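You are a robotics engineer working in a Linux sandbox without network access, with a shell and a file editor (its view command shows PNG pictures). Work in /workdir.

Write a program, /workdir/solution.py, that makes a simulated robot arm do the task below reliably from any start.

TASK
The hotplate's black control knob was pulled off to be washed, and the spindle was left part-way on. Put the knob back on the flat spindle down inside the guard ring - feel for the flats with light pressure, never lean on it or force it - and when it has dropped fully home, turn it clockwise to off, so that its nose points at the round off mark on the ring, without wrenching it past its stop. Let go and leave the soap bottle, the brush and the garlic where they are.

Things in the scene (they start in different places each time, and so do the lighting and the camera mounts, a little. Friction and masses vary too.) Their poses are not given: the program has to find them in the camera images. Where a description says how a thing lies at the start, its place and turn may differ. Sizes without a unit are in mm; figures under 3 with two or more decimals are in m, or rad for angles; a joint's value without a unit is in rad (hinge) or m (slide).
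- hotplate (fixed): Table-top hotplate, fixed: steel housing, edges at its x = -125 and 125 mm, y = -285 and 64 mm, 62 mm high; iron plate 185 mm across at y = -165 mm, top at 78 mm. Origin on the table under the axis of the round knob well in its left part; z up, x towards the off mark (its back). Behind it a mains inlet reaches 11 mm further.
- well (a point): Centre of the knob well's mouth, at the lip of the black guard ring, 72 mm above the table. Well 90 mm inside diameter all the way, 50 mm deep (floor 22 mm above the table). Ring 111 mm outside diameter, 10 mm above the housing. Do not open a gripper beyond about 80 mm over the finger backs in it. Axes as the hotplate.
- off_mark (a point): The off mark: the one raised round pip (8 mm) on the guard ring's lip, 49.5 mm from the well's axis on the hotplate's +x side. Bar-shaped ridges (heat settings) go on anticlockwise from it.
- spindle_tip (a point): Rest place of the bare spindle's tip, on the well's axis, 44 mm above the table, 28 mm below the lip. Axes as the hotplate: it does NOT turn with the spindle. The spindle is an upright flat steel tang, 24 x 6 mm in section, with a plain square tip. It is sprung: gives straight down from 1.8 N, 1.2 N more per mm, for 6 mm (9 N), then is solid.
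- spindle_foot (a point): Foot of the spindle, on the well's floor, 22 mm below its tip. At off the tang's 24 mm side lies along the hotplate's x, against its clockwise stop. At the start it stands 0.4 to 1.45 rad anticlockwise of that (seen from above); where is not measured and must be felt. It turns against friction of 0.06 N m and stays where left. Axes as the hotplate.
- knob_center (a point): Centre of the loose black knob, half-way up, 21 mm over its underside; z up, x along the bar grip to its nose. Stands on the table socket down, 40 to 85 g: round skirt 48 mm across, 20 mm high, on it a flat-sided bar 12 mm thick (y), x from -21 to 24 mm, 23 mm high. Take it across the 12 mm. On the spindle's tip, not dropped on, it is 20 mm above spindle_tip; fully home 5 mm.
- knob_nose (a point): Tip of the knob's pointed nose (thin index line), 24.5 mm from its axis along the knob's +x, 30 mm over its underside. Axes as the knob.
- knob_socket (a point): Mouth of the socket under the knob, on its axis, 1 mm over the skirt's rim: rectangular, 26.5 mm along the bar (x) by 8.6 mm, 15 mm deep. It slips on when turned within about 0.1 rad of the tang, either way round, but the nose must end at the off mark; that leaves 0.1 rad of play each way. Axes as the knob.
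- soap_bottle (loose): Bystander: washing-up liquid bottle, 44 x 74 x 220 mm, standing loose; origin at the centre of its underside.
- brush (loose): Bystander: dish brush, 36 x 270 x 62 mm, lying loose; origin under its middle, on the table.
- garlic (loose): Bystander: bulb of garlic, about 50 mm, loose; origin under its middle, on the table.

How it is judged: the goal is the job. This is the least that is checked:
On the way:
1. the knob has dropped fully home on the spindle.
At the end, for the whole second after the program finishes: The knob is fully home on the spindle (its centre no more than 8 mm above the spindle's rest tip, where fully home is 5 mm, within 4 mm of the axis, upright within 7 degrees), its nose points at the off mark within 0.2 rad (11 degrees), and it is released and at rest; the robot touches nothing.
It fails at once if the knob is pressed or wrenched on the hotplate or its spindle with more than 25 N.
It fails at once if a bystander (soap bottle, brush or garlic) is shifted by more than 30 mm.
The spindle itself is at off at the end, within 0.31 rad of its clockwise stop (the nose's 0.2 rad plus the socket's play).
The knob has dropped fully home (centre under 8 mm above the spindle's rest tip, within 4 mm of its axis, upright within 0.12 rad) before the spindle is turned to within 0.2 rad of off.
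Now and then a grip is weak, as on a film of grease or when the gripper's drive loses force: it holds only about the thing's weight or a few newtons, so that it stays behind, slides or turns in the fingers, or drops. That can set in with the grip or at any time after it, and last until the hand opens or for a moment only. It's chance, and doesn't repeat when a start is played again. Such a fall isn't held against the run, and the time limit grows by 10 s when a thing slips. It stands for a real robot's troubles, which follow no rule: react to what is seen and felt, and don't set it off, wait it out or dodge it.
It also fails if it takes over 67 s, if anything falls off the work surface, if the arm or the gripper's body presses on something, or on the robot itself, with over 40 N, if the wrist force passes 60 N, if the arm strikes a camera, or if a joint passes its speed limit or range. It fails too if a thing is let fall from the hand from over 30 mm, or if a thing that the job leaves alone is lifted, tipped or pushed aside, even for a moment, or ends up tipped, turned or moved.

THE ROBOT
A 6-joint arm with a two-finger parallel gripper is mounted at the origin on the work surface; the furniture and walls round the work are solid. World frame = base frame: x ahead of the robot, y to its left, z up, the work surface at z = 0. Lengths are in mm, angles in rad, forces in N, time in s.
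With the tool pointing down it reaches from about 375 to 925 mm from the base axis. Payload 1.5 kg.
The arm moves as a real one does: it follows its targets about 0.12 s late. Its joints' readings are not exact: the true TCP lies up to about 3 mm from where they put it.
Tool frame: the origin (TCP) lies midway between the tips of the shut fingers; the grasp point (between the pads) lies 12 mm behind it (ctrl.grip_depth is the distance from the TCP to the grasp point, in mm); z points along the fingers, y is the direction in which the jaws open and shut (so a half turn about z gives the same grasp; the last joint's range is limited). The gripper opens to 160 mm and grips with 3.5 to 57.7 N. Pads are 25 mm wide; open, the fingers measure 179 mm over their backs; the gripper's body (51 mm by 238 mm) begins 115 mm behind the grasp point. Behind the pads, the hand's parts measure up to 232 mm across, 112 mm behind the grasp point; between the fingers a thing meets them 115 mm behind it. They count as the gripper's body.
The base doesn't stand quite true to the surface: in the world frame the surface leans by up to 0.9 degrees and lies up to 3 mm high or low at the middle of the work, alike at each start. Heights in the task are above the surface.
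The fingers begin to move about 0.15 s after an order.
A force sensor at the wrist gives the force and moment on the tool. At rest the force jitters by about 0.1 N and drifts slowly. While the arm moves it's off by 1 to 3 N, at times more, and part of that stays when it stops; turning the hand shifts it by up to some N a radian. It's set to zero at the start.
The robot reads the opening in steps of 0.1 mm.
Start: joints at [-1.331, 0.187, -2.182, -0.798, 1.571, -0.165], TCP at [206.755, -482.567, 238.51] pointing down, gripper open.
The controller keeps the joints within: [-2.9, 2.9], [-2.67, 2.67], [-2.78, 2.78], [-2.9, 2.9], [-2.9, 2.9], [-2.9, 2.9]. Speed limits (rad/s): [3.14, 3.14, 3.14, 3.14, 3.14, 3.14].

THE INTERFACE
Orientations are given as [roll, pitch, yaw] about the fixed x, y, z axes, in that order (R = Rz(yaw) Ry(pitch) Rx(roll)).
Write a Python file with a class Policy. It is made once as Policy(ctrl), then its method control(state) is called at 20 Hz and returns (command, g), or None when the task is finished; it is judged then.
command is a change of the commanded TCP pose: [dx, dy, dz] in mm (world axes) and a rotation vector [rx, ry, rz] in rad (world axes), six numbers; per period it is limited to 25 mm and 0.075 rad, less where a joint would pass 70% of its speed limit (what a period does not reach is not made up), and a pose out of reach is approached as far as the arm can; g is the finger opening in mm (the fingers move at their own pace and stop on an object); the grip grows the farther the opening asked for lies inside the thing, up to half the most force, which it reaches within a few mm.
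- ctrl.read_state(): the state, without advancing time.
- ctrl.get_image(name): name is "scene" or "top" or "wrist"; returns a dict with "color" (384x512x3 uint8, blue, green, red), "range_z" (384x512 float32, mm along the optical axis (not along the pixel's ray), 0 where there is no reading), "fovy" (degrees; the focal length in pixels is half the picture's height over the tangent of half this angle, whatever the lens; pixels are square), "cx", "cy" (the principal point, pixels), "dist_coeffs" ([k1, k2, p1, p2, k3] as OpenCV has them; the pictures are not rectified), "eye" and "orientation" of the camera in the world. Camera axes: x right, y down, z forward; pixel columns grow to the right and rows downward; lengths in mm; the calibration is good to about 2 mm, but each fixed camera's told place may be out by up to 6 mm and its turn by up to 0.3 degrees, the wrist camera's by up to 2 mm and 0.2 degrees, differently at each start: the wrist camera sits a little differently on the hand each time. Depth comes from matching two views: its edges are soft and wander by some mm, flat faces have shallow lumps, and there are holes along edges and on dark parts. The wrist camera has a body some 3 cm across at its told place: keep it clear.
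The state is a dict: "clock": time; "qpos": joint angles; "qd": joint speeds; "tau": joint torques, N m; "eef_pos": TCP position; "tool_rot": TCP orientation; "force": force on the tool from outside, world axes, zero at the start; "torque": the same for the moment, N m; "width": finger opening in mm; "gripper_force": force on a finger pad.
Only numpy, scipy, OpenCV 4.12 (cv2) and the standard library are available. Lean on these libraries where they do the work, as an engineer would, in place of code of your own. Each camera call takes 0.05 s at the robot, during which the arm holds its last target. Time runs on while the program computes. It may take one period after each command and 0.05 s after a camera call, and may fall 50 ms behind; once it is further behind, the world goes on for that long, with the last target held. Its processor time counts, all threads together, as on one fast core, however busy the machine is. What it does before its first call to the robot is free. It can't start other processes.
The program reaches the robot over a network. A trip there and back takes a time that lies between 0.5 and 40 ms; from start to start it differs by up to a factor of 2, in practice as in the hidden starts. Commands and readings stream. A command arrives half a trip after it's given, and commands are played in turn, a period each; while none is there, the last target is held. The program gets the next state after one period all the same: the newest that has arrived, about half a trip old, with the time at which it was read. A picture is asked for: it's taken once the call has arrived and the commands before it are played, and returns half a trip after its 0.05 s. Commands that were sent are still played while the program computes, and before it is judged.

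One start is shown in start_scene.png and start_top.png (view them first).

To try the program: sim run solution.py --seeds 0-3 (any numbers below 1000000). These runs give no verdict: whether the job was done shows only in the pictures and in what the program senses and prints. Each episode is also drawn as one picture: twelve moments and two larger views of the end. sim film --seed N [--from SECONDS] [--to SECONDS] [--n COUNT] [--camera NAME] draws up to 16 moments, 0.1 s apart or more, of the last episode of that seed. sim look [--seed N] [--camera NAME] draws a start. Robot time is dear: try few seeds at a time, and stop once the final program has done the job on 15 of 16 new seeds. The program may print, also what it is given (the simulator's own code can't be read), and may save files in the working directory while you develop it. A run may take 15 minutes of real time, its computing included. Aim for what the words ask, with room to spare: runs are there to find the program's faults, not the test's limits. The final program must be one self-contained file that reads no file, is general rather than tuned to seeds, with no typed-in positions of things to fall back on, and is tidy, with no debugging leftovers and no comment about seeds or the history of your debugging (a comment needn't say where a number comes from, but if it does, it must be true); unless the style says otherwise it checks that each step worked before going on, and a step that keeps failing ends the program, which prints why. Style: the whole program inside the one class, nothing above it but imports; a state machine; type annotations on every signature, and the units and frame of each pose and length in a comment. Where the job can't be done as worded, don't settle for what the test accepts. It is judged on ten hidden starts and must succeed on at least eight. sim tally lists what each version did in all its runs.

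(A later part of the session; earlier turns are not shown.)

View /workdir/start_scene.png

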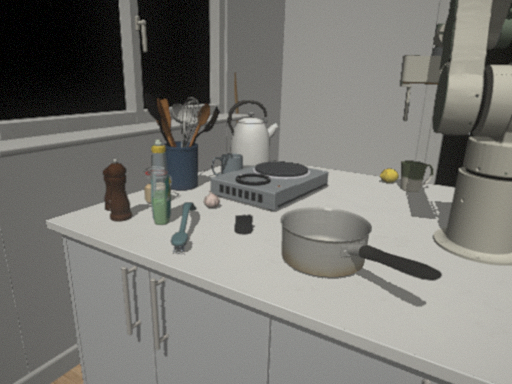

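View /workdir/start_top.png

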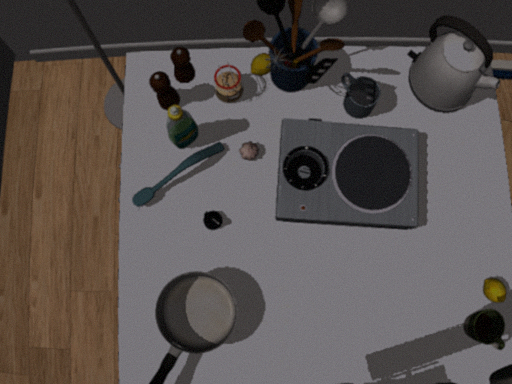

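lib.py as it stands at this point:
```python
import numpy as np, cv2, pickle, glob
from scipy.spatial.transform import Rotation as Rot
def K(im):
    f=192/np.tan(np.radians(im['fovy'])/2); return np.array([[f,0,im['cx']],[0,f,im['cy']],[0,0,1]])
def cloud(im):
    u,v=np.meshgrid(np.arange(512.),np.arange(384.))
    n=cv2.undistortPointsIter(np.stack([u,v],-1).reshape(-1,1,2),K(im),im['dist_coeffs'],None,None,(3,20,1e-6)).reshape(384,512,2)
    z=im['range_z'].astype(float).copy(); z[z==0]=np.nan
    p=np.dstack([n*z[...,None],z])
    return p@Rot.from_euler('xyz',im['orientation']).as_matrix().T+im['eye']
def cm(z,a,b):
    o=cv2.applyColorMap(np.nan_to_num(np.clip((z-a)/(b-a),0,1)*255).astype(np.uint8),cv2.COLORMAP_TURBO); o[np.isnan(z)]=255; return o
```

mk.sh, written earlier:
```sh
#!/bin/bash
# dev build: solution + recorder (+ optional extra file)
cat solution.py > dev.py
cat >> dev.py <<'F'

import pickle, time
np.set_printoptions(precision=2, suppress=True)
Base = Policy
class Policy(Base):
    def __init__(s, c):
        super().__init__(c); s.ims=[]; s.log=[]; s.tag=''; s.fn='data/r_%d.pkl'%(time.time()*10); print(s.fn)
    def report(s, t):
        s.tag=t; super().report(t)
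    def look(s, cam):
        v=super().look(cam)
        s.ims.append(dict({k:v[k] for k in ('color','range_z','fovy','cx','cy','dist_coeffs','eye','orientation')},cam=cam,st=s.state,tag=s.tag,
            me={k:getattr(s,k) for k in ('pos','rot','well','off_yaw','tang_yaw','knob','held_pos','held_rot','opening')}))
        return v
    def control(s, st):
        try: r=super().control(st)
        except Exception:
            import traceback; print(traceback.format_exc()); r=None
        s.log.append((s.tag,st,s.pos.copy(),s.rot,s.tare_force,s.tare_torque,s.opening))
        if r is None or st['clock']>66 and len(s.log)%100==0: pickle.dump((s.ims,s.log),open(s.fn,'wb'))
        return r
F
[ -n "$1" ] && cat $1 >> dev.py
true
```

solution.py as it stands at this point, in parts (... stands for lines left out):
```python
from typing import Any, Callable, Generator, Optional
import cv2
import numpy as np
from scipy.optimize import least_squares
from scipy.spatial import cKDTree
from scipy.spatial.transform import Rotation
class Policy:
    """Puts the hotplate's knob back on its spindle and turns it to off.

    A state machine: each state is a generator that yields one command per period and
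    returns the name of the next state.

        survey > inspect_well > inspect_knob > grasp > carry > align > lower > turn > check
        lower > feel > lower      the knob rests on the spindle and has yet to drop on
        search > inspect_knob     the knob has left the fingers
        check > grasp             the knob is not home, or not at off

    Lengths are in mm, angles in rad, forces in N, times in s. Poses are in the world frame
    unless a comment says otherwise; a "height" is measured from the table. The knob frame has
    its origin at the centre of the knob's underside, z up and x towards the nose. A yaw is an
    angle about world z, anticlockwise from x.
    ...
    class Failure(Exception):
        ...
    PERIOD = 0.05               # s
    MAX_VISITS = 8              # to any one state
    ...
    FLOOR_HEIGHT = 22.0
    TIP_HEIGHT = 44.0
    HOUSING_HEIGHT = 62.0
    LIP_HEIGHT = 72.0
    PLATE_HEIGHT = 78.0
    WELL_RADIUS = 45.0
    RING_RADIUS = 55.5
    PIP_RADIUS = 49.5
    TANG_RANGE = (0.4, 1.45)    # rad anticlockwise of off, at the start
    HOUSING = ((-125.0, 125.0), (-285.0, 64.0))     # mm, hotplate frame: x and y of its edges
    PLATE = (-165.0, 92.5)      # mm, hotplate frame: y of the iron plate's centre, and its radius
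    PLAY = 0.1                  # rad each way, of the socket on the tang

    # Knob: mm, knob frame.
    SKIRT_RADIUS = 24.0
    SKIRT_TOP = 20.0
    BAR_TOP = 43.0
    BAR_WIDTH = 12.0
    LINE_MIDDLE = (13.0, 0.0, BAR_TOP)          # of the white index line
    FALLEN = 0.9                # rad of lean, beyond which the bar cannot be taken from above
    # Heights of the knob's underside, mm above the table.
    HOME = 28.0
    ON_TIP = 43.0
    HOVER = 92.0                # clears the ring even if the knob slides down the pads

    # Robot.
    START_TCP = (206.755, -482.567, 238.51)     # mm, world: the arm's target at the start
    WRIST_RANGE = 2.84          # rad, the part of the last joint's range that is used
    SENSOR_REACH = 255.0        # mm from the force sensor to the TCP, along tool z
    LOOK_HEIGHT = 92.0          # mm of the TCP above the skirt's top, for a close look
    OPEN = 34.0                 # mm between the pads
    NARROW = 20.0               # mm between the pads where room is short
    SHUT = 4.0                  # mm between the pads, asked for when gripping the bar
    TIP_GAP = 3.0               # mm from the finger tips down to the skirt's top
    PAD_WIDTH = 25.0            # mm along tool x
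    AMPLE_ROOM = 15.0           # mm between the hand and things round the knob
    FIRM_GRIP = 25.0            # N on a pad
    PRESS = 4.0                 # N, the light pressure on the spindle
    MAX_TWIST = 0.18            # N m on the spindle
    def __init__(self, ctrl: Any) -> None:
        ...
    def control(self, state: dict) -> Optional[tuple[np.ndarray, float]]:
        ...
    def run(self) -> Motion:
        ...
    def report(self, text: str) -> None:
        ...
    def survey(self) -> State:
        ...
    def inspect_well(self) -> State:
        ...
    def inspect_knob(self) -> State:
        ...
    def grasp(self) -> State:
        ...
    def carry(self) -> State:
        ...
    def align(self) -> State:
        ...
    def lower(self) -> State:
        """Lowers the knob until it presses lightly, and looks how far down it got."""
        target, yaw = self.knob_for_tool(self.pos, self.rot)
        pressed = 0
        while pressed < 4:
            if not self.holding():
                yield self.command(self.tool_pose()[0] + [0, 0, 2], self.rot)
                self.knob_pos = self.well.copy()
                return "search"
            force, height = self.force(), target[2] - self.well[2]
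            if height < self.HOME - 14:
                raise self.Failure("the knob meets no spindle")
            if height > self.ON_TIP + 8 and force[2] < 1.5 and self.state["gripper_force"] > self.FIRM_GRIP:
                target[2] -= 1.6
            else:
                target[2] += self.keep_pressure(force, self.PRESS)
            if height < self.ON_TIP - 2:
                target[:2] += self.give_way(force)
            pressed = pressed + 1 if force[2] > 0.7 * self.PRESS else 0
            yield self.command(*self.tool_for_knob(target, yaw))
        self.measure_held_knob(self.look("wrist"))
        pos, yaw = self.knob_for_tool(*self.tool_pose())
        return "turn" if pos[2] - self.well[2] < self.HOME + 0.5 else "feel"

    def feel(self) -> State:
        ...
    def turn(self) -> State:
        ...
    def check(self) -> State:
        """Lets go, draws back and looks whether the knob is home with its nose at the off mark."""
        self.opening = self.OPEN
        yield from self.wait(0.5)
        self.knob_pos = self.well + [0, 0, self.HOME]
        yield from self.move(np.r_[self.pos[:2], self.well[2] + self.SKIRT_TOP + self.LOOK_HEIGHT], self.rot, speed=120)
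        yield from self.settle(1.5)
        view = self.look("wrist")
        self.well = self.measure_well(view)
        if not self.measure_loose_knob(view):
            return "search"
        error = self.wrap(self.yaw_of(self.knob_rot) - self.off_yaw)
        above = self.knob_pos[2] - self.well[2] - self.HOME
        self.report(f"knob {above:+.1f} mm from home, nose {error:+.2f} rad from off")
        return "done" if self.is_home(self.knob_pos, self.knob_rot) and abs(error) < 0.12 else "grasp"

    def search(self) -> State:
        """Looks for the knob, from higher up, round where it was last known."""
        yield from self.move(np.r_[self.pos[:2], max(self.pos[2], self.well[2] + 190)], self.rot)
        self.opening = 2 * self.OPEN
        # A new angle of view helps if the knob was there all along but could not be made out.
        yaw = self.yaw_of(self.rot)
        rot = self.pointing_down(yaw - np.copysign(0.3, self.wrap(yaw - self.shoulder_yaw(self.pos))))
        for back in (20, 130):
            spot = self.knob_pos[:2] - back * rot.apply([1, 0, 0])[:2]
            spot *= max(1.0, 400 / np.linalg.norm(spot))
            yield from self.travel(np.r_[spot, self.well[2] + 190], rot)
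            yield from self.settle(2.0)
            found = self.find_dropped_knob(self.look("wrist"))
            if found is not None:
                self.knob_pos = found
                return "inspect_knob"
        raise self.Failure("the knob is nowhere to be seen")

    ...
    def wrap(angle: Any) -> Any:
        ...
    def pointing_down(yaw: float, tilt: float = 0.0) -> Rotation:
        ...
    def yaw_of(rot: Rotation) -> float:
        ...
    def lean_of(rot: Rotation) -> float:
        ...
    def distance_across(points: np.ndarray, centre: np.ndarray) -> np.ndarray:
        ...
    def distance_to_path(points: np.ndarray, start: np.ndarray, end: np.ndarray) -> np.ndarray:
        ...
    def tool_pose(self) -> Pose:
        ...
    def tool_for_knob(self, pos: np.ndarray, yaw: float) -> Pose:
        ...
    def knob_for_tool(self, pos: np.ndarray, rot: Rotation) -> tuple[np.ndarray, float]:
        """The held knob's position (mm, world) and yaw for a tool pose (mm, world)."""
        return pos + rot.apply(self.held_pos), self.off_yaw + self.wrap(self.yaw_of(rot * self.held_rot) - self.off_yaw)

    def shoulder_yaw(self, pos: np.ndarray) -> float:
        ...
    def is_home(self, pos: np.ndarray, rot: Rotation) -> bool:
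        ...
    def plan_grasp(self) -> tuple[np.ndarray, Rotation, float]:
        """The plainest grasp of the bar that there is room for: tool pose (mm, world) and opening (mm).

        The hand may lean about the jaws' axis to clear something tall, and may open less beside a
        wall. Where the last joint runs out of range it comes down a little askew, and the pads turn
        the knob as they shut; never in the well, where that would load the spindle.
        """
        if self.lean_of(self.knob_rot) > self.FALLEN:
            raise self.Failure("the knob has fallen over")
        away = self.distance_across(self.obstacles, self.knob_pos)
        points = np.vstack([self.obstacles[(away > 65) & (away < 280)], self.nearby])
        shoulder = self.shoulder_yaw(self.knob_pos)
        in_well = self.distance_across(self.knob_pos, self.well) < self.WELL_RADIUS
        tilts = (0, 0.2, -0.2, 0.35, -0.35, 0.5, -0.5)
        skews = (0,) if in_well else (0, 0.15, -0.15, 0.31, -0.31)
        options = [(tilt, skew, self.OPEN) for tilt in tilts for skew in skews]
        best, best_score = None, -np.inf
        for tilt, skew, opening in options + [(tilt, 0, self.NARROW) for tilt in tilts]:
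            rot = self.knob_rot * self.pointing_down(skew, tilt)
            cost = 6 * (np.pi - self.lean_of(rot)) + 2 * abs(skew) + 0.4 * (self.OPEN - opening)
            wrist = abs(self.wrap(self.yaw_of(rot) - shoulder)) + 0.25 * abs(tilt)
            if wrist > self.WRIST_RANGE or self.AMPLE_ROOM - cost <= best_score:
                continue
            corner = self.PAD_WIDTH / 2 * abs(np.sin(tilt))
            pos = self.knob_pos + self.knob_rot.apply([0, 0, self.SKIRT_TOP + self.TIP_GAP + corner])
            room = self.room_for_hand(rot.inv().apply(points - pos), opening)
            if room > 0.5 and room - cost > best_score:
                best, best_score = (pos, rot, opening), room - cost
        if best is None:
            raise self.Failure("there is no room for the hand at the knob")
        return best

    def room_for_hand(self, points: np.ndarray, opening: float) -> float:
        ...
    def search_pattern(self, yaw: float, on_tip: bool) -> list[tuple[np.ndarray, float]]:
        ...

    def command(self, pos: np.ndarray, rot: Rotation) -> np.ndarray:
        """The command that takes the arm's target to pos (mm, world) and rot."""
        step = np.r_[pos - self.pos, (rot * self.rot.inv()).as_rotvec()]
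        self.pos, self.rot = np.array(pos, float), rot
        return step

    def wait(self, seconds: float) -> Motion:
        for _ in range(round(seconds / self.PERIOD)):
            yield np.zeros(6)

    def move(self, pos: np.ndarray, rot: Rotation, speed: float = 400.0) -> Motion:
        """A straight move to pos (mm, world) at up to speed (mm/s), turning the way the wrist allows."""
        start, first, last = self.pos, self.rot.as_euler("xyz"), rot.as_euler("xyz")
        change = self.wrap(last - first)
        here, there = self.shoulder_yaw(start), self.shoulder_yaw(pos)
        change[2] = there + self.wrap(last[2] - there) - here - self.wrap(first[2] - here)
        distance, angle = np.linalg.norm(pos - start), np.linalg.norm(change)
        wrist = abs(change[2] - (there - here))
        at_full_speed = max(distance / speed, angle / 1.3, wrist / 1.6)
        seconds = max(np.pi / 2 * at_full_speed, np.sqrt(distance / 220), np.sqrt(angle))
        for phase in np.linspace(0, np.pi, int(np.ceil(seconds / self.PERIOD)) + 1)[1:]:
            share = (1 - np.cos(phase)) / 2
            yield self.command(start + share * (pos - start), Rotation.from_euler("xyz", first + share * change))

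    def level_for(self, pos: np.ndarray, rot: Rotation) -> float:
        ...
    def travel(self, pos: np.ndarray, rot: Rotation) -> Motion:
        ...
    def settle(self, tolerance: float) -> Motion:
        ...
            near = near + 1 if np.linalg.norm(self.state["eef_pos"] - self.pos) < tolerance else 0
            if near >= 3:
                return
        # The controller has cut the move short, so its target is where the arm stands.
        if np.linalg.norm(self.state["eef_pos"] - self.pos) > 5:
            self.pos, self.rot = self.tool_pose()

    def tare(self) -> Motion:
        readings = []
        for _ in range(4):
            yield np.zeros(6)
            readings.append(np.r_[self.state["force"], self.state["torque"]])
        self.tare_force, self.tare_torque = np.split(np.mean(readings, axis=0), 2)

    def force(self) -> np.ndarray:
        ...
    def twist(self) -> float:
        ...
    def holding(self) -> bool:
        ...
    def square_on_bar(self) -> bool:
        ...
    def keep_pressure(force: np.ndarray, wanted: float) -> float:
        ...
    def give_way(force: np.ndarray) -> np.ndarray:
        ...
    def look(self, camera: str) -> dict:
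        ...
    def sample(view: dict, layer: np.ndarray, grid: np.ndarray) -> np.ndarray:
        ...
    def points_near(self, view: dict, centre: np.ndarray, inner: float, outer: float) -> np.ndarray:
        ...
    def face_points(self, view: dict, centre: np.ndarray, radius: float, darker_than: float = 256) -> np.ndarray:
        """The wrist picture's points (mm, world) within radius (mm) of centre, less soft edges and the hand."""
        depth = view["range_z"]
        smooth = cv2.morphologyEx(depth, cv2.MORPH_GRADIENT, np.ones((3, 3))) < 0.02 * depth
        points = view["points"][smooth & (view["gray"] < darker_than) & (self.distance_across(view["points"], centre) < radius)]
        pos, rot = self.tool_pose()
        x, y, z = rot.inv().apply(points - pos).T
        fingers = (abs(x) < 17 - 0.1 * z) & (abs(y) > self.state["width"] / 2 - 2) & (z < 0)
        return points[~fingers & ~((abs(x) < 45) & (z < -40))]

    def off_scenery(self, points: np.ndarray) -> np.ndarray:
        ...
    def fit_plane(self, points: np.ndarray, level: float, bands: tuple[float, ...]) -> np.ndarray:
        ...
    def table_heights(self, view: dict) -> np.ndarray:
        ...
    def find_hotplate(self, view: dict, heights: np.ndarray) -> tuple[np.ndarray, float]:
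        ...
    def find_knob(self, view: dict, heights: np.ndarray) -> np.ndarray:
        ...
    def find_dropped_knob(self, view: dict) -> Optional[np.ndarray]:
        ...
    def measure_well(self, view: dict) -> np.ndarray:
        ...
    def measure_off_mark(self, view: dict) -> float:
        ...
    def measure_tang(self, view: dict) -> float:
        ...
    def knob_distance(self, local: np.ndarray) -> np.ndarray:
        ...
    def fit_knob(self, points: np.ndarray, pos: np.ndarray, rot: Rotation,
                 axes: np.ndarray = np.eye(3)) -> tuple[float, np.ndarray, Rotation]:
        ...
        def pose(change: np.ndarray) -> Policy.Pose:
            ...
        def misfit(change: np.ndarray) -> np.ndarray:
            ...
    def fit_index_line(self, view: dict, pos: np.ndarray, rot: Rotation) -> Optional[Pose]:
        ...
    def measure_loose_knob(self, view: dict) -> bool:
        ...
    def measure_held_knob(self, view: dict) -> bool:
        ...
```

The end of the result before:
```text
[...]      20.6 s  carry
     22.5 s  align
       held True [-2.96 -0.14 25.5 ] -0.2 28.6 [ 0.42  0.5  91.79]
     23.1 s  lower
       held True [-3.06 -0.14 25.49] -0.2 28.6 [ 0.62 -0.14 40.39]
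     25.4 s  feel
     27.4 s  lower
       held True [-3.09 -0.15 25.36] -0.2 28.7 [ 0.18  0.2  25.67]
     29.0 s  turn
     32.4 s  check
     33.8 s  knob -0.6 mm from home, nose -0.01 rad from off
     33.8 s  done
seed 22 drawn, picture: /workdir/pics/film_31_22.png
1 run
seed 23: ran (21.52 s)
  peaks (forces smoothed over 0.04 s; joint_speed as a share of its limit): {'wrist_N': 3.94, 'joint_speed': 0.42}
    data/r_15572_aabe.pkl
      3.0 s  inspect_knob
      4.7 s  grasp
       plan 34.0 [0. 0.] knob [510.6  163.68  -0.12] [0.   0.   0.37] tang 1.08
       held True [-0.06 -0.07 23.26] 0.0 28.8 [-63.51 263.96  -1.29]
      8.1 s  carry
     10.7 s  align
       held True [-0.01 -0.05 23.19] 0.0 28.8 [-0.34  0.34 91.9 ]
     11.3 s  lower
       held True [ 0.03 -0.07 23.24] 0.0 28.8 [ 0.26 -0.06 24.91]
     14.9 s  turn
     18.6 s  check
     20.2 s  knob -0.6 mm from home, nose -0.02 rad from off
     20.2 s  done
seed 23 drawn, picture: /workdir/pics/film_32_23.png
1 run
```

```bash
cd /workdir; python3 - <<'E'
from lib import *
np.set_printoptions(precision=2,suppress=True,linewidth=200)
for f in ['data/r_15447_5f4b.pkl','data/r_15504_96a3.pkl','data/r_15044_63c8.pkl']:
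    ims,l=pickle.load(open(f,'rb')); q=np.array([x[1]['qd'] for x in l]); i=abs(q).max(1).argmax()
    for x in l[i-8:i+5]: print(x[0],round(x[1]['clock'],2),x[1]['qd'],x[2],x[1]['eef_pos'],x[3].as_euler('xyz'))
    print()
for f in sorted(glob.glob('data/r_15*')):
    ims,l=pickle.load(open(f,'rb')); q=np.array([x[1]['qpos'] for x in l])
    T=[x for x in l if x[0]=='turn']
    if T:
        M=np.array([x[1]['torque'][2]-x[5][2] for x in T]); F=np.array([x[1]['force']-x[4] for x in T])
        print(f,'q6',abs(q[:,5]).max().round(2),'Mz',np.convolve(M,[.5,.5]).max().round(3),'Fxy',np.linalg.norm(F[:,:2],axis=1).max().round(1),F[-1])
E
```

```text
carry 18.38 [-0.02 -0.03 -0.17 -0.28  0.08 -0.11] [572.79  47.15 119.73] [576.11  49.11 121.02] [-2.92  0.02  0.74]
carry 18.43 [-0.06 -0.06 -0.39 -0.62  0.13 -0.19] [571.74  46.6  119.73] [575.96  49.57 120.57] [-2.94 -0.02  0.75]
carry 18.48 [-0.1  -0.1  -0.6  -0.95  0.19 -0.28] [570.54  45.96 119.73] [575.36  49.42 120.05] [-2.96 -0.06  0.76]
carry 18.53 [-0.15 -0.12 -0.78 -1.27  0.28 -0.35] [569.22  45.27 119.73] [574.58  49.16 119.8 ] [-2.98 -0.12  0.77]
carry 18.58 [-0.19 -0.1  -0.92 -1.56  0.36 -0.42] [567.83  44.53 119.73] [573.69  48.8  119.87] [-3.   -0.17  0.78]
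carry 18.63 [-0.24 -0.04 -1.02 -1.8   0.44 -0.47] [566.42  43.79 119.73] [572.68  48.22 120.08] [-3.03 -0.23  0.79]
carry 18.68 [-0.29  0.04 -1.07 -1.98  0.53 -0.49] [565.03  43.05 119.73] [571.45  47.49 120.29] [-3.05 -0.28  0.8 ]
carry 18.73 [-0.33  0.15 -1.07 -2.1   0.59 -0.5 ] [563.71  42.36 119.73] [570.    46.61 120.69] [-3.07 -0.33  0.81]
carry 18.78 [-0.36  0.29 -1.01 -2.16  0.65 -0.48] [562.51  41.72 119.73] [568.76  45.73 121.08] [-3.09 -0.38  0.82]
carry 18.83 [-0.38  0.42 -0.94 -2.15  0.67 -0.45] [561.47  41.17 119.73] [567.23  44.72 121.  ] [-3.11 -0.42  0.83]
carry 18.88 [-0.38  0.53 -0.83 -2.07  0.68 -0.4 ] [560.61  40.72 119.73] [565.6   43.68 120.61] [-3.12 -0.45  0.84]
carry 18.93 [-0.36  0.6  -0.7  -1.9   0.65 -0.34] [559.98  40.39 119.73] [563.94  42.64 119.99] [-3.13 -0.48  0.84]
carry 18.98 [-0.33  0.61 -0.56 -1.66  0.58 -0.28] [559.6   40.19 119.73] [562.34  41.63 119.16] [-3.14 -0.49  0.85]

grasp 17.36 [-0.01 -0.   -0.05 -0.13  0.   -0.16] [ 526.64 -129.03  180.35] [ 531.   -129.43  180.39] [ 3.1  -0.01  1.07]
grasp 17.41 [-0.01 -0.01 -0.19 -0.41  0.01 -0.08] [ 523.87 -128.    180.35] [ 531.48 -129.83  181.14] [ 3.06 -0.01  1.07]
grasp 17.46 [-0.01 -0.02 -0.4  -0.78  0.02 -0.04] [ 520.58 -126.78  180.35] [ 531.61 -130.13  182.17] [ 3.03 -0.02  1.07]
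grasp 17.51 [-0.02  0.   -0.62 -1.15  0.03 -0.03] [ 516.98 -125.44  180.35] [ 530.61 -129.78  182.84] [ 2.98 -0.02  1.07]
grasp 17.56 [-0.02  0.04 -0.81 -1.51  0.03 -0.02] [ 513.27 -124.07  180.35] [ 528.28 -128.93  183.21] [ 2.94 -0.03  1.07]
grasp 17.61 [-0.02  0.13 -0.92 -1.83  0.05 -0.01] [ 509.67 -122.73  180.35] [ 525.37 -127.75  183.7 ] [ 2.9  -0.04  1.07]
grasp 17.66 [-0.03  0.26 -0.97 -2.02  0.04 -0.01] [ 506.39 -121.51  180.35] [ 521.81 -126.37  183.74] [ 2.86 -0.04  1.07]
grasp 17.71 [-0.03  0.39 -0.95 -2.12  0.05 -0.  ] [ 503.61 -120.48  180.35] [ 517.74 -124.84  183.31] [ 2.83 -0.05  1.07]
grasp 17.76 [-0.03  0.52 -0.88 -2.16  0.05  0.  ] [ 501.5  -119.7   180.35] [ 513.87 -123.37  182.86] [ 2.81 -0.05  1.07]
grasp 17.81 [-0.03  0.6  -0.77 -2.06  0.04 -0.  ] [ 500.19 -119.21  180.35] [ 510.27 -122.1   182.4 ] [ 2.79 -0.05  1.07]
grasp 17.86 [-0.03  0.62 -0.63 -1.79  0.03  0.01] [ 499.74 -119.05  180.35] [ 506.78 -120.89  181.48] [ 2.79 -0.05  1.07]
grasp 17.91 [-0.02  0.54 -0.46 -1.37  0.02  0.01] [ 500.12 -119.19  179.28] [ 503.65 -119.83  180.16] [ 2.79 -0.05  1.07]
grasp 17.96 [-0.02  0.37 -0.27 -0.84  0.01  0.01] [ 501.23 -119.6   176.14] [ 501.27 -119.05  178.72] [ 2.79 -0.05  1.07]

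carry 11.49 [-0.52 -0.04 -0.1  -0.07 -0.   -1.48] [495.08 182.7  116.18] [477.11 232.2  114.55] [-3.14  0.   -0.74]
carry 11.54 [-0.56 -0.03 -0.09 -0.05 -0.   -1.59] [500.54 166.59 116.18] [481.71 218.78 114.56] [-3.14  0.   -0.68]
carry 11.59 [-0.6  -0.02 -0.06 -0.04 -0.   -1.68] [506.17 149.95 116.18] [486.62 204.45 114.57] [-3.14  0.   -0.61]
carry 11.64 [-0.62 -0.01 -0.04 -0.02 -0.   -1.77] [511.93 132.92 116.18] [491.79 189.32 114.58] [-3.14  0.   -0.55]
carry 11.69 [-0.65 -0.   -0.01 -0.   -0.   -1.84] [517.78 115.62 116.18] [497.2  173.49 114.58] [-3.14  0.   -0.49]
carry 11.74 [-0.67  0.    0.01 -0.   -0.   -1.89] [523.68  98.2  116.18] [502.77 157.1  114.62] [-3.14  0.   -0.42]
carry 11.79 [-0.67  0.01  0.05  0.03  0.   -1.93] [529.58  80.77 116.18] [508.21 140.17 114.8 ] [-3.14  0.   -0.36]
carry 11.84 [-0.67  0.03  0.1   0.06 -0.   -1.95] [535.44  63.47 116.18] [514.16 123.15 115.11] [-3.14  0.   -0.29]
carry 11.89 [-0.67  0.05  0.14  0.09 -0.   -1.95] [541.2   46.44 116.18] [520.14 105.75 115.23] [-3.14  0.   -0.23]
carry 11.94 [-0.66  0.07  0.18  0.12  0.   -1.94] [546.83  29.81 116.18] [526.06  88.37 115.22] [-3.14  0.   -0.17]
carry 11.99 [-0.64  0.08  0.21  0.14 -0.   -1.91] [552.29  13.69 116.18] [531.93  71.05 115.19] [-3.14  0.   -0.11]
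carry 12.04 [-0.62  0.09  0.25  0.16 -0.   -1.87] [557.52  -1.78 116.18] [537.72  53.93 115.14] [-3.14  0.   -0.05]
carry 12.09 [-0.6   0.1   0.27  0.17 -0.   -1.81] [562.5  -16.5  116.18] [543.37  37.15 115.07] [-3.14  0.    0.  ]

data/r_15044_63c8.pkl q6 1.59 Mz 0.087 Fxy 4.4 [-0.13 -0.39  0.73]
data/r_15044_b643.pkl q6 2.59 Mz 0.071 Fxy 1.9 [-0.07  0.58  1.03]
data/r_15044_e4cf.pkl q6 2.72 Mz 0.09 Fxy 5.1 [-1.22 -1.97  1.05]
data/r_15045_1323.pkl q6 1.57 Mz 0.101 Fxy 3.1 [-0.2  -0.19  0.21]
data/r_15079_6f7d.pkl q6 1.97 Mz 0.077 Fxy 4.4 [-0.03 -0.79  1.36]
data/r_15079_db79.pkl q6 2.08 Mz 0.081 Fxy 4.3 [-0.41 -0.68  0.12]
data/r_15081_e147.pkl q6 1.17 Mz 0.081 Fxy 3.1 [-0.04 -0.95  1.34]
data/r_15083_a800.pkl q6 1.17 Mz 0.086 Fxy 2.1 [-0.55  0.15  1.49]
data/r_15159_96c5.pkl q6 1.32 Mz 0.101 Fxy 4.8 [-0.64 -0.48  1.6 ]
data/r_15212_7f6a.pkl q6 0.82 Mz 0.082 Fxy 4.8 [-0.69 -0.94  1.26]
data/r_15258_9491.pkl q6 2.41 Mz 0.078 Fxy 2.3 [0.68 0.33 0.34]
data/r_15386_2bda.pkl q6 2.74 Mz 0.092 Fxy 2.2 [-0.71  0.3   1.13]
data/r_15447_5f4b.pkl q6 1.11 Mz 0.53 Fxy 4.4 [-0.22 -0.33  0.58]
data/r_15504_96a3.pkl q6 1.47 Mz 0.314 Fxy 4.4 [ 0.14 -0.7   1.41]
data/r_15572_aabe.pkl q6 1.21 Mz 0.103 Fxy 2.6 [0.87 0.01 0.07]
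```

```bash
cd /workdir; python3 - <<'E'
s=open('solution.py').read()
def rep(a,b):
    global s
    assert s.count(a)==1,a
    s=s.replace(a,b)
rep("        distance, angle = np.linalg.norm(pos - start), np.linalg.norm(change)\n",
"        # Leaning the hand about its tip takes twice the joint travel that turning it does.\n        distance, angle = np.linalg.norm(pos - start), np.linalg.norm(change * [2, 2, 1])\n")
rep("            room = self.room_for_hand(rot.inv().apply(points - pos), opening)\n",
"""            room = self.room_for_hand(rot.inv().apply(points - pos), opening)
            if tilt:    # the hand keeps its lean while it turns the knob on the spindle
                for yaw in (self.tang_yaw, self.off_yaw):
                    local = self.pointing_down(yaw, tilt).inv().apply(tall - at_spindle)
                    room = min(room, self.room_for_hand(local, opening))
""")
rep("        shoulder = self.shoulder_yaw(self.knob_pos)\n","""        at_spindle = self.well + [0, 0, self.HOME + self.SKIRT_TOP]
        tall = self.obstacles[(self.obstacles[:, 2] > self.PLATE_HEIGHT + 20)
                              & (self.distance_across(self.obstacles, self.well) < 280)]
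        shoulder = self.shoulder_yaw(self.knob_pos)
""")
rep("    LINE_MIDDLE = (13.0, 0.0, BAR_TOP)          # of the white index line","    LINE_MIDDLE = (13.0, 0.0, BAR_TOP)      # of the white index line")
rep("""        points = view["points"][smooth & (view["gray"] < darker_than) & (self.distance_across(view["points"], centre) < radius)]
""","""        near = self.distance_across(view["points"], centre) < radius
        points = view["points"][smooth & near & (view["gray"] < darker_than)]
""")
rep("""        return pos + rot.apply(self.held_pos), self.off_yaw + self.wrap(self.yaw_of(rot * self.held_rot) - self.off_yaw)
""","""        from_off = self.wrap(self.yaw_of(rot * self.held_rot) - self.off_yaw)
        return pos + rot.apply(self.held_pos), self.off_yaw + from_off
""")
rep("""        yield from self.move(np.r_[self.pos[:2], self.well[2] + self.SKIRT_TOP + self.LOOK_HEIGHT], self.rot, speed=120)
""","""        level = self.well[2] + self.SKIRT_TOP + self.LOOK_HEIGHT
        yield from self.move(np.r_[self.pos[:2], level], self.rot, speed=120)
""")
rep("""        yield from self.move(np.r_[self.pos[:2], max(self.pos[2], self.well[2] + 190)], self.rot)
""","""        level = self.well[2] + self.SEARCH_HEIGHT
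        yield from self.move(np.r_[self.pos[:2], max(self.pos[2], level)], self.rot)
""")
rep("np.r_[spot, self.well[2] + 190]","np.r_[spot, level]")
rep("        for back in (20, 130):\n","        for back in (20, 130):      # mm along tool -x: the hand hides what lies behind it\n")
rep("spot *= max(1.0, 400 / np.linalg.norm(spot))","spot *= max(1.0, self.MIN_REACH / np.linalg.norm(spot))")
rep("    OPEN = 34.0 ","    SEARCH_HEIGHT = 190.0       # mm of the TCP above the table, for a wide look\n    OPEN = 34.0 ")
rep("    WRIST_RANGE = ","    MIN_REACH = 400.0           # mm from the base axis\n    WRIST_RANGE = ")
rep("""        pos, yaw = self.knob_for_tool(*self.tool_pose())
        return "turn" if pos[2] - self.well[2] < self.HOME + 0.5 else "feel\"""","""        height = self.knob_for_tool(*self.tool_pose())[0][2] - self.well[2]
        return "turn" if height < self.HOME + 0.5 else "feel\"""")
rep("""    def wait(self, seconds: float) -> Motion:
""","""    def wait(self, seconds: float) -> Motion:
        \"\"\"Holds the arm's target.\"\"\"
""")
rep("""    def tare(self) -> Motion:
""","""    def tare(self) -> Motion:
        \"\"\"Takes the present force and moment as zero.\"\"\"
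""")
rep("""        search > inspect_knob  ""","""        feel > carry              the flats were not found: lift off and line up again
        search > inspect_knob  """)
open('solution.py','w').write(s)
E
awk 'length>120{print FILENAME": "FNR}' solution.py; sed -n 1,345p solution.py
```

```text
solution.py: 665
from typing import Any, Callable, Generator, Optional

import cv2
import numpy as np
from scipy.optimize import least_squares
from scipy.spatial import cKDTree
from scipy.spatial.transform import Rotation


class Policy:
    """Puts the hotplate's knob back on its spindle and turns it to off.

    A state machine: each state is a generator that yields one command per period and
    returns the name of the next state.

        survey > inspect_well > inspect_knob > grasp > carry > align > lower > turn > check
        lower > feel > lower      the knob rests on the spindle and has yet to drop on
        feel > carry              the flats were not found: lift off and line up again
        search > inspect_knob     the knob has left the fingers
        check > grasp             the knob is not home, or not at off

    Lengths are in mm, angles in rad, forces in N, times in s. Poses are in the world frame
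    unless a comment says otherwise; a "height" is measured from the table. The knob frame has
    its origin at the centre of the knob's underside, z up and x towards the nose. A yaw is an
    angle about world z, anticlockwise from x.
    """

    State = Generator[np.ndarray, None, str]
    Motion = Generator[np.ndarray, None, Any]
    Pose = tuple[np.ndarray, Rotation]

    class Failure(Exception):
        """The job cannot go on; the message says why."""

    PERIOD = 0.05               # s
    MAX_VISITS = 8              # to any one state

    # Hotplate: heights in mm above the table, radii in mm from the well's axis.
    FLOOR_HEIGHT = 22.0
    TIP_HEIGHT = 44.0
    HOUSING_HEIGHT = 62.0
    LIP_HEIGHT = 72.0
    PLATE_HEIGHT = 78.0
    WELL_RADIUS = 45.0
    RING_RADIUS = 55.5
    PIP_RADIUS = 49.5
    TANG_RANGE = (0.4, 1.45)    # rad anticlockwise of off, at the start
    HOUSING = ((-125.0, 125.0), (-285.0, 64.0))     # mm, hotplate frame: x and y of its edges
    PLATE = (-165.0, 92.5)      # mm, hotplate frame: y of the iron plate's centre, and its radius
    PLAY = 0.1                  # rad each way, of the socket on the tang

    # Knob: mm, knob frame.
    SKIRT_RADIUS = 24.0
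    SKIRT_TOP = 20.0
    BAR_TOP = 43.0
    BAR_WIDTH = 12.0
    LINE_MIDDLE = (13.0, 0.0, BAR_TOP)      # of the white index line
    FALLEN = 0.9                # rad of lean, beyond which the bar cannot be taken from above
    # Heights of the knob's underside, mm above the table.
    HOME = 28.0
    ON_TIP = 43.0
    HOVER = 92.0                # clears the ring even if the knob slides down the pads

    # Robot.
    START_TCP = (206.755, -482.567, 238.51)     # mm, world: the arm's target at the start
    MIN_REACH = 400.0           # mm from the base axis
    WRIST_RANGE = 2.84          # rad, the part of the last joint's range that is used
    SENSOR_REACH = 255.0        # mm from the force sensor to the TCP, along tool z
    LOOK_HEIGHT = 92.0          # mm of the TCP above the skirt's top, for a close look
    SEARCH_HEIGHT = 190.0       # mm of the TCP above the table, for a wide look
    OPEN = 34.0                 # mm between the pads
    NARROW = 20.0               # mm between the pads where room is short
    SHUT = 4.0                  # mm between the pads, asked for when gripping the bar
    TIP_GAP = 3.0               # mm from the finger tips down to the skirt's top
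    PAD_WIDTH = 25.0            # mm along tool x
    AMPLE_ROOM = 15.0           # mm between the hand and things round the knob
    FIRM_GRIP = 25.0            # N on a pad
    PRESS = 4.0                 # N, the light pressure on the spindle
    MAX_TWIST = 0.18            # N m on the spindle

    def __init__(self, ctrl: Any) -> None:
        self.ctrl = ctrl
        self.state: dict = {}
        self.rays: dict[str, np.ndarray] = {}   # per camera: pixel rays, camera frame, z = 1
        self.opening = 2 * self.OPEN            # mm, asked of the fingers
        self.pos = np.array(self.START_TCP)     # commanded TCP position, mm, world
        self.rot = Rotation.identity()          # commanded tool orientation, world
        self.arm_offset = 0.0                   # mm of the arm's plane from the base axis
        self.tare_force = np.zeros(3)           # N, world
        self.tare_torque = np.zeros(3)          # N m, world
        self.obstacles = np.zeros((0, 3))       # points on things seen from overhead, mm, world
        self.nearby = np.zeros((0, 3))          # points round the knob seen from the wrist, mm, world
        self.well = np.zeros(3)                 # table point on the well's axis, mm, world
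        self.off_yaw = 0.0                      # of the off mark from the well's axis
        self.tang_yaw = 0.0                     # of the spindle's long side
        self.knob_pos = np.zeros(3)             # knob frame as last known, mm, world
        self.knob_rot = Rotation.identity()
        self.held_pos = np.zeros(3)             # knob frame in the hand, mm, tool frame
        self.held_rot = Rotation.identity()
        self.misses = 0                         # searches for the flats that found nothing
        self.machine = self.run()

    def control(self, state: dict) -> Optional[tuple[np.ndarray, float]]:
        self.state = state
        try:
            return next(self.machine), self.opening
        except StopIteration:
            return None

    def run(self) -> Motion:
        states: dict[str, Callable[[], Policy.State]] = {
            state.__name__: state for state in (
                self.survey, self.inspect_well, self.inspect_knob, self.grasp, self.carry, self.align,
                self.lower, self.feel, self.turn, self.check, self.search)}
        visits = dict.fromkeys(states, 0)
        name = "survey"
        try:
            while name != "done":
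                visits[name] += 1
                if visits[name] > self.MAX_VISITS:
                    raise self.Failure("this step keeps failing")
                self.report(name)
                name = yield from states[name]()
            self.report("done")
        except self.Failure as why:
            self.report(f"gave up in {name}: {why}")

    def report(self, text: str) -> None:
        print(f"{self.state['clock']:5.1f} s  {text}")

    # ------------------------------------------------------------------ states

    def survey(self) -> State:
        """Finds the hotplate, the knob and everything to keep clear of, from overhead."""
        pos, rot = self.tool_pose()
        self.rot = self.pointing_down(self.yaw_of(rot))
        self.arm_offset = np.hypot(*pos[:2]) * np.sin(np.arctan2(pos[1], pos[0]) - self.state["qpos"][0])
        yield from self.wait(self.PERIOD)
        view = self.look("top")
        heights = self.table_heights(view)
        self.well, self.off_yaw = self.find_hotplate(view, heights)
        self.knob_pos = self.find_knob(view, heights)
        points = np.dstack([view["points"][..., :2], heights])[(heights > 12) & (heights < 400)]
        on_arm = self.distance_to_path(points, np.zeros(3), self.pos) < 200
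        self.obstacles = points[~on_arm & (self.distance_across(points, self.knob_pos) > 36)]
        return "inspect_well"

    def inspect_well(self) -> State:
        """Measures the well's axis, the off mark and how the tang looks to stand."""
        rot = self.pointing_down(self.off_yaw + np.mean(self.TANG_RANGE))
        yield from self.travel(self.well + [0, 0, self.SKIRT_TOP + self.LOOK_HEIGHT], rot)
        yield from self.settle(1.5)
        view = self.look("wrist")
        self.well = self.measure_well(view)
        self.off_yaw = self.measure_off_mark(view)
        self.tang_yaw = self.measure_tang(view)
        return "inspect_knob"

    def inspect_knob(self) -> State:
        """Measures the loose knob's pose from close above it."""
        self.opening = self.OPEN
        rot = self.pointing_down(self.yaw_of(self.rot))
        yield from self.travel(self.knob_pos + [0, 0, self.SKIRT_TOP + self.LOOK_HEIGHT], rot)
        yield from self.settle(1.5)
        return "grasp" if self.measure_loose_knob(self.look("wrist")) else "search"

    def grasp(self) -> State:
        """Takes the knob across its bar and checks the grip."""
        pos, rot, opening = self.plan_grasp()
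        self.opening = opening
        axis = rot.apply([0, 0, 1])
        above = pos + axis * (self.pos[2] - pos[2]) / axis[2]
        yield from self.move(np.r_[pos[:2], self.pos[2]], self.pointing_down(self.yaw_of(rot)))
        yield from self.move(above, rot)
        yield from self.move(pos - 26 * axis, rot)
        yield from self.settle(2.0)
        yield from self.tare()
        for step in self.move(pos, rot, speed=45):
            yield step
            if np.linalg.norm(self.force()) > 7:
                self.report("the fingers met something on the way down")
                yield from self.move(above, rot)
                return "inspect_knob"
        yield from self.wait(0.1)
        for _ in range(2):
            self.opening = self.SHUT
            yield from self.wait(0.6)
            if self.square_on_bar() and self.state["gripper_force"] > self.FIRM_GRIP:
                break
            self.report("the grip is not firm")
            self.opening = opening
            yield from self.wait(0.5)
        else:
            yield from self.move(above, rot)
            return "inspect_knob"
        self.held_pos = rot.inv().apply(self.knob_pos - pos)
        self.held_rot = self.pointing_down(0, (self.knob_rot.inv() * rot).as_euler("xyz")[1]).inv()
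        self.measure_held_knob(self.look("wrist"))
        return "lower" if self.is_home(self.knob_pos, self.knob_rot) else "carry"

    def carry(self) -> State:
        """Brings the knob over the well, turned as the tang looks."""
        pos, rot = self.tool_for_knob(self.well + [0, 0, self.HOVER], self.tang_yaw)
        for stage in (self.move(np.r_[self.pos[:2], max(self.level_for(pos, rot), self.pos[2])], self.rot),
                      self.travel(pos, rot), self.settle(0.7)):
            for step in stage:
                yield step
                if self.holding():
                    self.knob_pos = self.knob_for_tool(*self.tool_pose())[0]
            if not self.holding():
                return "search"
        return "align"

    def align(self) -> State:
        """Centres the knob over the spindle, with the ring and the held knob in one picture."""
        view = self.look("wrist")
        self.well = self.measure_well(view)
        if not self.measure_held_knob(view):
            self.report("the knob cannot be made out in the fingers")
        yield from self.move(*self.tool_for_knob(self.well + [0, 0, self.HOVER - 4], self.tang_yaw))
        yield from self.wait(0.2)
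        yield from self.tare()
        return "lower"

    def lower(self) -> State:
        """Lowers the knob until it presses lightly, and looks how far down it got."""
        target, yaw = self.knob_for_tool(self.pos, self.rot)
        pressed = 0
        while pressed < 4:
            if not self.holding():
                yield self.command(self.tool_pose()[0] + [0, 0, 2], self.rot)
                self.knob_pos = self.well.copy()
                return "search"
            force, height = self.force(), target[2] - self.well[2]
            if height < self.HOME - 14:
                raise self.Failure("the knob meets no spindle")
            if height > self.ON_TIP + 8 and force[2] < 1.5 and self.state["gripper_force"] > self.FIRM_GRIP:
                target[2] -= 1.6
            else:
                target[2] += self.keep_pressure(force, self.PRESS)
            if height < self.ON_TIP - 2:
                target[:2] += self.give_way(force)
            pressed = pressed + 1 if force[2] > 0.7 * self.PRESS else 0
            yield self.command(*self.tool_for_knob(target, yaw))
        self.measure_held_knob(self.look("wrist"))
        height = self.knob_for_tool(*self.tool_pose())[0][2] - self.well[2]
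        return "turn" if height < self.HOME + 0.5 else "feel"

    def feel(self) -> State:
        """Twists and circles the knob under light pressure until the sprung tang jumps into it."""
        target, yaw = self.knob_for_tool(self.pos, self.rot)
        start = self.knob_for_tool(*self.tool_pose())[0][2]
        on_tip = start - self.well[2] > self.ON_TIP - 4.5
        if on_tip:
            target[:2] = self.well[:2]
            yield from self.move(*self.tool_for_knob(target, yaw), speed=10)
        for shift, twist in self.search_pattern(yaw, on_tip):
            force = self.force()
            pos, seen_yaw = self.knob_for_tool(*self.tool_pose())
            if force[2] < 0.35 * self.PRESS or pos[2] < start - 3 or not self.holding():
                yield self.command(*self.tool_for_knob(self.knob_for_tool(self.pos, self.rot)[0], seen_yaw))
                return "lower"
            target[2] += self.keep_pressure(force, self.PRESS)
            if not on_tip:
                target[:2] += self.give_way(force)
            yield self.command(*self.tool_for_knob(target + np.r_[shift, 0], yaw + twist))
        self.misses += 1
        if self.misses == 3:
            raise self.Failure("the knob will not drop onto the spindle")
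        return "carry"

    def turn(self) -> State:
        """Turns the seated knob to off, yielding sideways, and unloads it."""
        target, yaw = self.knob_for_tool(self.pos, self.rot)
        # Taking up most of the play brings the spindle close to its stop without loading it.
        end = self.off_yaw - 0.6 * self.PLAY
        twist = 0.0
        while yaw > end:
            twist += 0.5 * (self.twist() - twist)
            if twist > self.MAX_TWIST or not self.square_on_bar():
                self.report("the knob does not follow the turn")
                yaw = self.knob_for_tool(*self.tool_pose())[1] + 0.02
                break
            force = self.force()
            target += np.r_[self.give_way(force), self.keep_pressure(force, 0.6 * self.PRESS)]
            yaw = max(end, yaw - self.PERIOD * np.clip(2.0 * (yaw - end), 0.12, 0.6))
            yield self.command(*self.tool_for_knob(target, yaw))
        self.tang_yaw = yaw + self.PLAY
        for tick in range(20):
            force = self.force()
            target += np.r_[self.give_way(force), 0.5 * self.keep_pressure(force, 1.0)]
            if tick > 5 and yaw < self.off_yaw - 0.01:
                yaw += 0.01
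            yield self.command(*self.tool_for_knob(target, yaw))
        return "check"

    def check(self) -> State:
        """Lets go, draws back and looks whether the knob is home with its nose at the off mark."""
        self.opening = self.OPEN
        yield from self.wait(0.5)
        self.knob_pos = self.well + [0, 0, self.HOME]
        level = self.well[2] + self.SKIRT_TOP + self.LOOK_HEIGHT
        yield from self.move(np.r_[self.pos[:2], level], self.rot, speed=120)
        yield from self.settle(1.5)
        view = self.look("wrist")
        self.well = self.measure_well(view)
        if not self.measure_loose_knob(view):
            return "search"
        error = self.wrap(self.yaw_of(self.knob_rot) - self.off_yaw)
        above = self.knob_pos[2] - self.well[2] - self.HOME
        self.report(f"knob {above:+.1f} mm from home, nose {error:+.2f} rad from off")
        return "done" if self.is_home(self.knob_pos, self.knob_rot) and abs(error) < 0.12 else "grasp"

    def search(self) -> State:
        """Looks for the knob, from higher up, round where it was last known."""
        level = self.well[2] + self.SEARCH_HEIGHT
        yield from self.move(np.r_[self.pos[:2], max(self.pos[2], level)], self.rot)
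        self.opening = 2 * self.OPEN
        # A new angle of view helps if the knob was there all along but could not be made out.
        yaw = self.yaw_of(self.rot)
        rot = self.pointing_down(yaw - np.copysign(0.3, self.wrap(yaw - self.shoulder_yaw(self.pos))))
        for back in (20, 130):      # mm along tool -x: the hand hides what lies behind it
            spot = self.knob_pos[:2] - back * rot.apply([1, 0, 0])[:2]
            spot *= max(1.0, self.MIN_REACH / np.linalg.norm(spot))
            yield from self.travel(np.r_[spot, level], rot)
            yield from self.settle(2.0)
            found = self.find_dropped_knob(self.look("wrist"))
            if found is not None:
                self.knob_pos = found
                return "inspect_knob"
        raise self.Failure("the knob is nowhere to be seen")

    # ------------------------------------------------------------------ geometry

    @staticmethod
    def wrap(angle: Any) -> Any:
        return (angle + np.pi) % (2 * np.pi) - np.pi

    @staticmethod
    def pointing_down(yaw: float, tilt: float = 0.0) -> Rotation:
        """The tool orientation with its x at this yaw, leant by tilt about the jaws' axis."""
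        return Rotation.from_euler("xyz", [np.pi, tilt, yaw])

    @staticmethod
    def yaw_of(rot: Rotation) -> float:
```

```bash
cd /workdir; python3 - <<'E'
s=open('solution.py').read()
def rep(a,b):
    global s
    assert s.count(a)==1,a
    s=s.replace(a,b)
rep('''        """The command that takes the arm's target to pos (mm, world) and rot."""
        step = np.r_[pos - self.pos, (rot * self.rot.inv()).as_rotvec()]
        self.pos, self.rot = np.array(pos, float), rot
''','''        """The command that takes the arm's target to pos (mm, world) and rot, as far as one period may."""
        step = np.r_[pos - self.pos, (rot * self.rot.inv()).as_rotvec()]
        step /= max(1.0, np.linalg.norm(step[:3]) / 24, np.linalg.norm(step[3:] * self.JOINT_TRAVEL) / 0.072)
        self.pos, self.rot = self.pos + step[:3], Rotation.from_rotvec(step[3:]) * self.rot
''')
rep("        # Leaning the hand about its tip takes twice the joint travel that turning it does.\n","")
rep("change * [2, 2, 1]","change * self.JOINT_TRAVEL")
rep("    SENSOR_REACH = ","    JOINT_TRAVEL = (2, 2, 1)    # rad at the joints, roughly, per rad of the tool about x, y and z\n    SENSOR_REACH = ")
open('solution.py','w').write(s)
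E
sed -n '345,$p' solution.py | awk 'length>120'
t(){ printf '%s\n' "Rec=Policy" "class Policy(Rec):" "$2" > x.txt; ./mk.sh x.txt; cp dev.py inj.py; sim run inj.py --seeds $1 | grep -v -e survey -e inspect_well -e printed; }
t 9 "    w=0
    def control(s,st):
        r=super().control(st)
        if s.tag=='turn' and s.w==0 and s.yaw_of(s.rot)-s.off_yaw<0.35: s.w=1
        if s.w==1 and s.opening>19: s.w=2
        return r if r is None or s.w!=1 else (r[0],14.5)"; ./mk.sh
```

```text
        plane = self.fit_plane(self.points_near(view, self.well, 62, 115), self.well[2] + self.HOUSING_HEIGHT, (7, 3, 2))
seed 9: ran (37.59 s)
  peaks (forces smoothed over 0.04 s; joint_speed as a share of its limit): {'wrist_N': 5.3, 'joint_speed': 0.46}
    data/r_15686_9d2d.pkl
      3.4 s  inspect_knob
      6.0 s  grasp
       plan 34.0 [0.2 0. ] knob [571.16 310.87  -2.9 ] [ 0.    0.   -2.29] tang 1.16
     13.4 s  the grip is not firm
       held True [ 4.08  0.52 24.55] 0.2 28.8 [ 94.09 400.85  -1.95]
     14.5 s  carry
     20.3 s  align
       held True [ 4.1   0.48 24.46] 0.2 28.8 [-0.31 -0.51 91.63]
     20.9 s  lower
       held True [ 4.1   0.48 24.48] 0.2 28.9 [ 0.32 -0.3  25.49]
     24.4 s  turn
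     26.0 s  the knob does not follow the turn
     27.0 s  check
     28.4 s  knob -0.5 mm from home, nose +0.36 rad from off
     28.4 s  grasp
       plan 34.0 [0. 0.] knob [477.2  -88.18  27.31] [0.  0.  0.5] tang 0.41
       held True [-0.9   0.46 22.85] 0.0 28.8 [-0.47 -0.15 27.63]
     31.6 s  lower
       held True [-0.87  0.46 23.02] 0.0 28.8 [-0.31 -0.18 24.52]
     32.2 s  turn
     34.7 s  check
     36.2 s  knob -0.5 mm from home, nose -0.02 rad from off
     36.2 s  done
seed 9 drawn, picture: /workdir/pics/film_33_9.png
1 run
```

```bash
cd /workdir; python3 - <<'E'
s=open('solution.py').read()
a="        plane = self.fit_plane(self.points_near(view, self.well, 62, 115), self.well[2] + self.HOUSING_HEIGHT, (7, 3, 2))\n"
s=s.replace(a,"        around = self.points_near(view, self.well, 62, 115)\n        plane = self.fit_plane(around, self.well[2] + self.HOUSING_HEIGHT, (7, 3, 2))\n")
open('solution.py','w').write(s)
E
sim run solution.py --seeds 1000-1007 > f1.txt; awk '/^seed/{print} /peaks/{print $(NF-3),$(NF-2),$(NF-1),$NF} /^ +[0-9.]+ s /{ $2=""; printf "%s |",$0; if($0~/done|gave up/) print ""} /Error|Trace|fail/{print}' f1.txt
```

```text
seed 1000: ran (25.02 s)
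{'wrist_N': 3.99, 'joint_speed': 0.5}
0.0  survey |0.1  inspect_well |3.0  inspect_knob |4.9  grasp |10.4  carry |14.5  align |15.1  lower |18.7  turn |22.2  check |23.7  knob -0.7 mm from home, nose -0.01 rad from off |23.7  done |
seed 1001: ran (21.59 s)
{'wrist_N': 3.67, 'joint_speed': 0.32}
0.0  survey |0.1  inspect_well |3.4  inspect_knob |5.3  grasp |8.8  carry |11.8  align |12.4  lower |15.9  turn |18.7  check |20.2  knob -0.6 mm from home, nose -0.01 rad from off |20.2  done |
seed 1002: ran (20.42 s)
{'wrist_N': 3.3, 'joint_speed': 0.27}
0.0  survey |0.1  inspect_well |3.1  inspect_knob |4.8  grasp |8.1  carry |10.2  align |10.8  lower |14.4  turn |17.6  check |19.1  knob -0.7 mm from home, nose -0.01 rad from off |19.1  done |
seed 1003: ran (22.94 s)
{'wrist_N': 4.48, 'joint_speed': 0.49}
0.0  survey |0.1  inspect_well |3.3  inspect_knob |5.4  grasp |8.9  carry |12.0  align |12.6  lower |16.2  turn |20.1  check |21.6  knob -0.6 mm from home, nose -0.01 rad from off |21.6  done |
seed 1004: ran (23.12 s)
{'wrist_N': 3.99, 'joint_speed': 0.51}
0.0  survey |0.1  inspect_well |3.1  inspect_knob |5.3  grasp |9.1  carry |12.3  align |12.9  lower |16.5  turn |20.3  check |21.8  knob -0.5 mm from home, nose -0.01 rad from off |21.8  done |
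seed 1005: ran (27.89 s)
{'wrist_N': 4.25, 'joint_speed': 0.42}
0.0  survey |0.1  inspect_well |3.3  inspect_knob |5.5  grasp |11.8  carry |16.8  align |17.4  lower |20.9  turn |25.1  check |26.5  knob -0.4 mm from home, nose -0.03 rad from off |26.5  done |
seed 1006: ran (22.43 s)
{'wrist_N': 4.37, 'joint_speed': 0.49}
0.0  survey |0.1  inspect_well |3.2  inspect_knob |4.7  grasp |8.4  carry |11.4  align |12.0  lower |15.6  turn |19.6  check |21.1  knob -0.6 mm from home, nose -0.02 rad from off |21.1  done |
seed 1007: ran (22.84 s)
{'wrist_N': 3.85, 'joint_speed': 0.5}
0.0  survey |0.1  inspect_well |3.0  inspect_knob |4.6  grasp |9.1  carry |12.1  align |12.7  lower |16.3  turn |20.0  check |21.5  knob -0.5 mm from home, nose -0.02 rad from off |21.5  done |
seed 1000 drawn, picture: /workdir/pics/film_41_1000.png
seed 1001 drawn, picture: /workdir/pics/film_41_1001.png
seed 1002 drawn, picture: /workdir/pics/film_41_1002.png
seed 1003 drawn, picture: /workdir/pics/film_41_1003.png
seed 1004 drawn, picture: /workdir/pics/film_41_1004.png
seed 1005 drawn, picture: /workdir/pics/film_41_1005.png
seed 1006 drawn, picture: /workdir/pics/film_41_1006.png
seed 1007 drawn, picture: /workdir/pics/film_41_1007.png
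```

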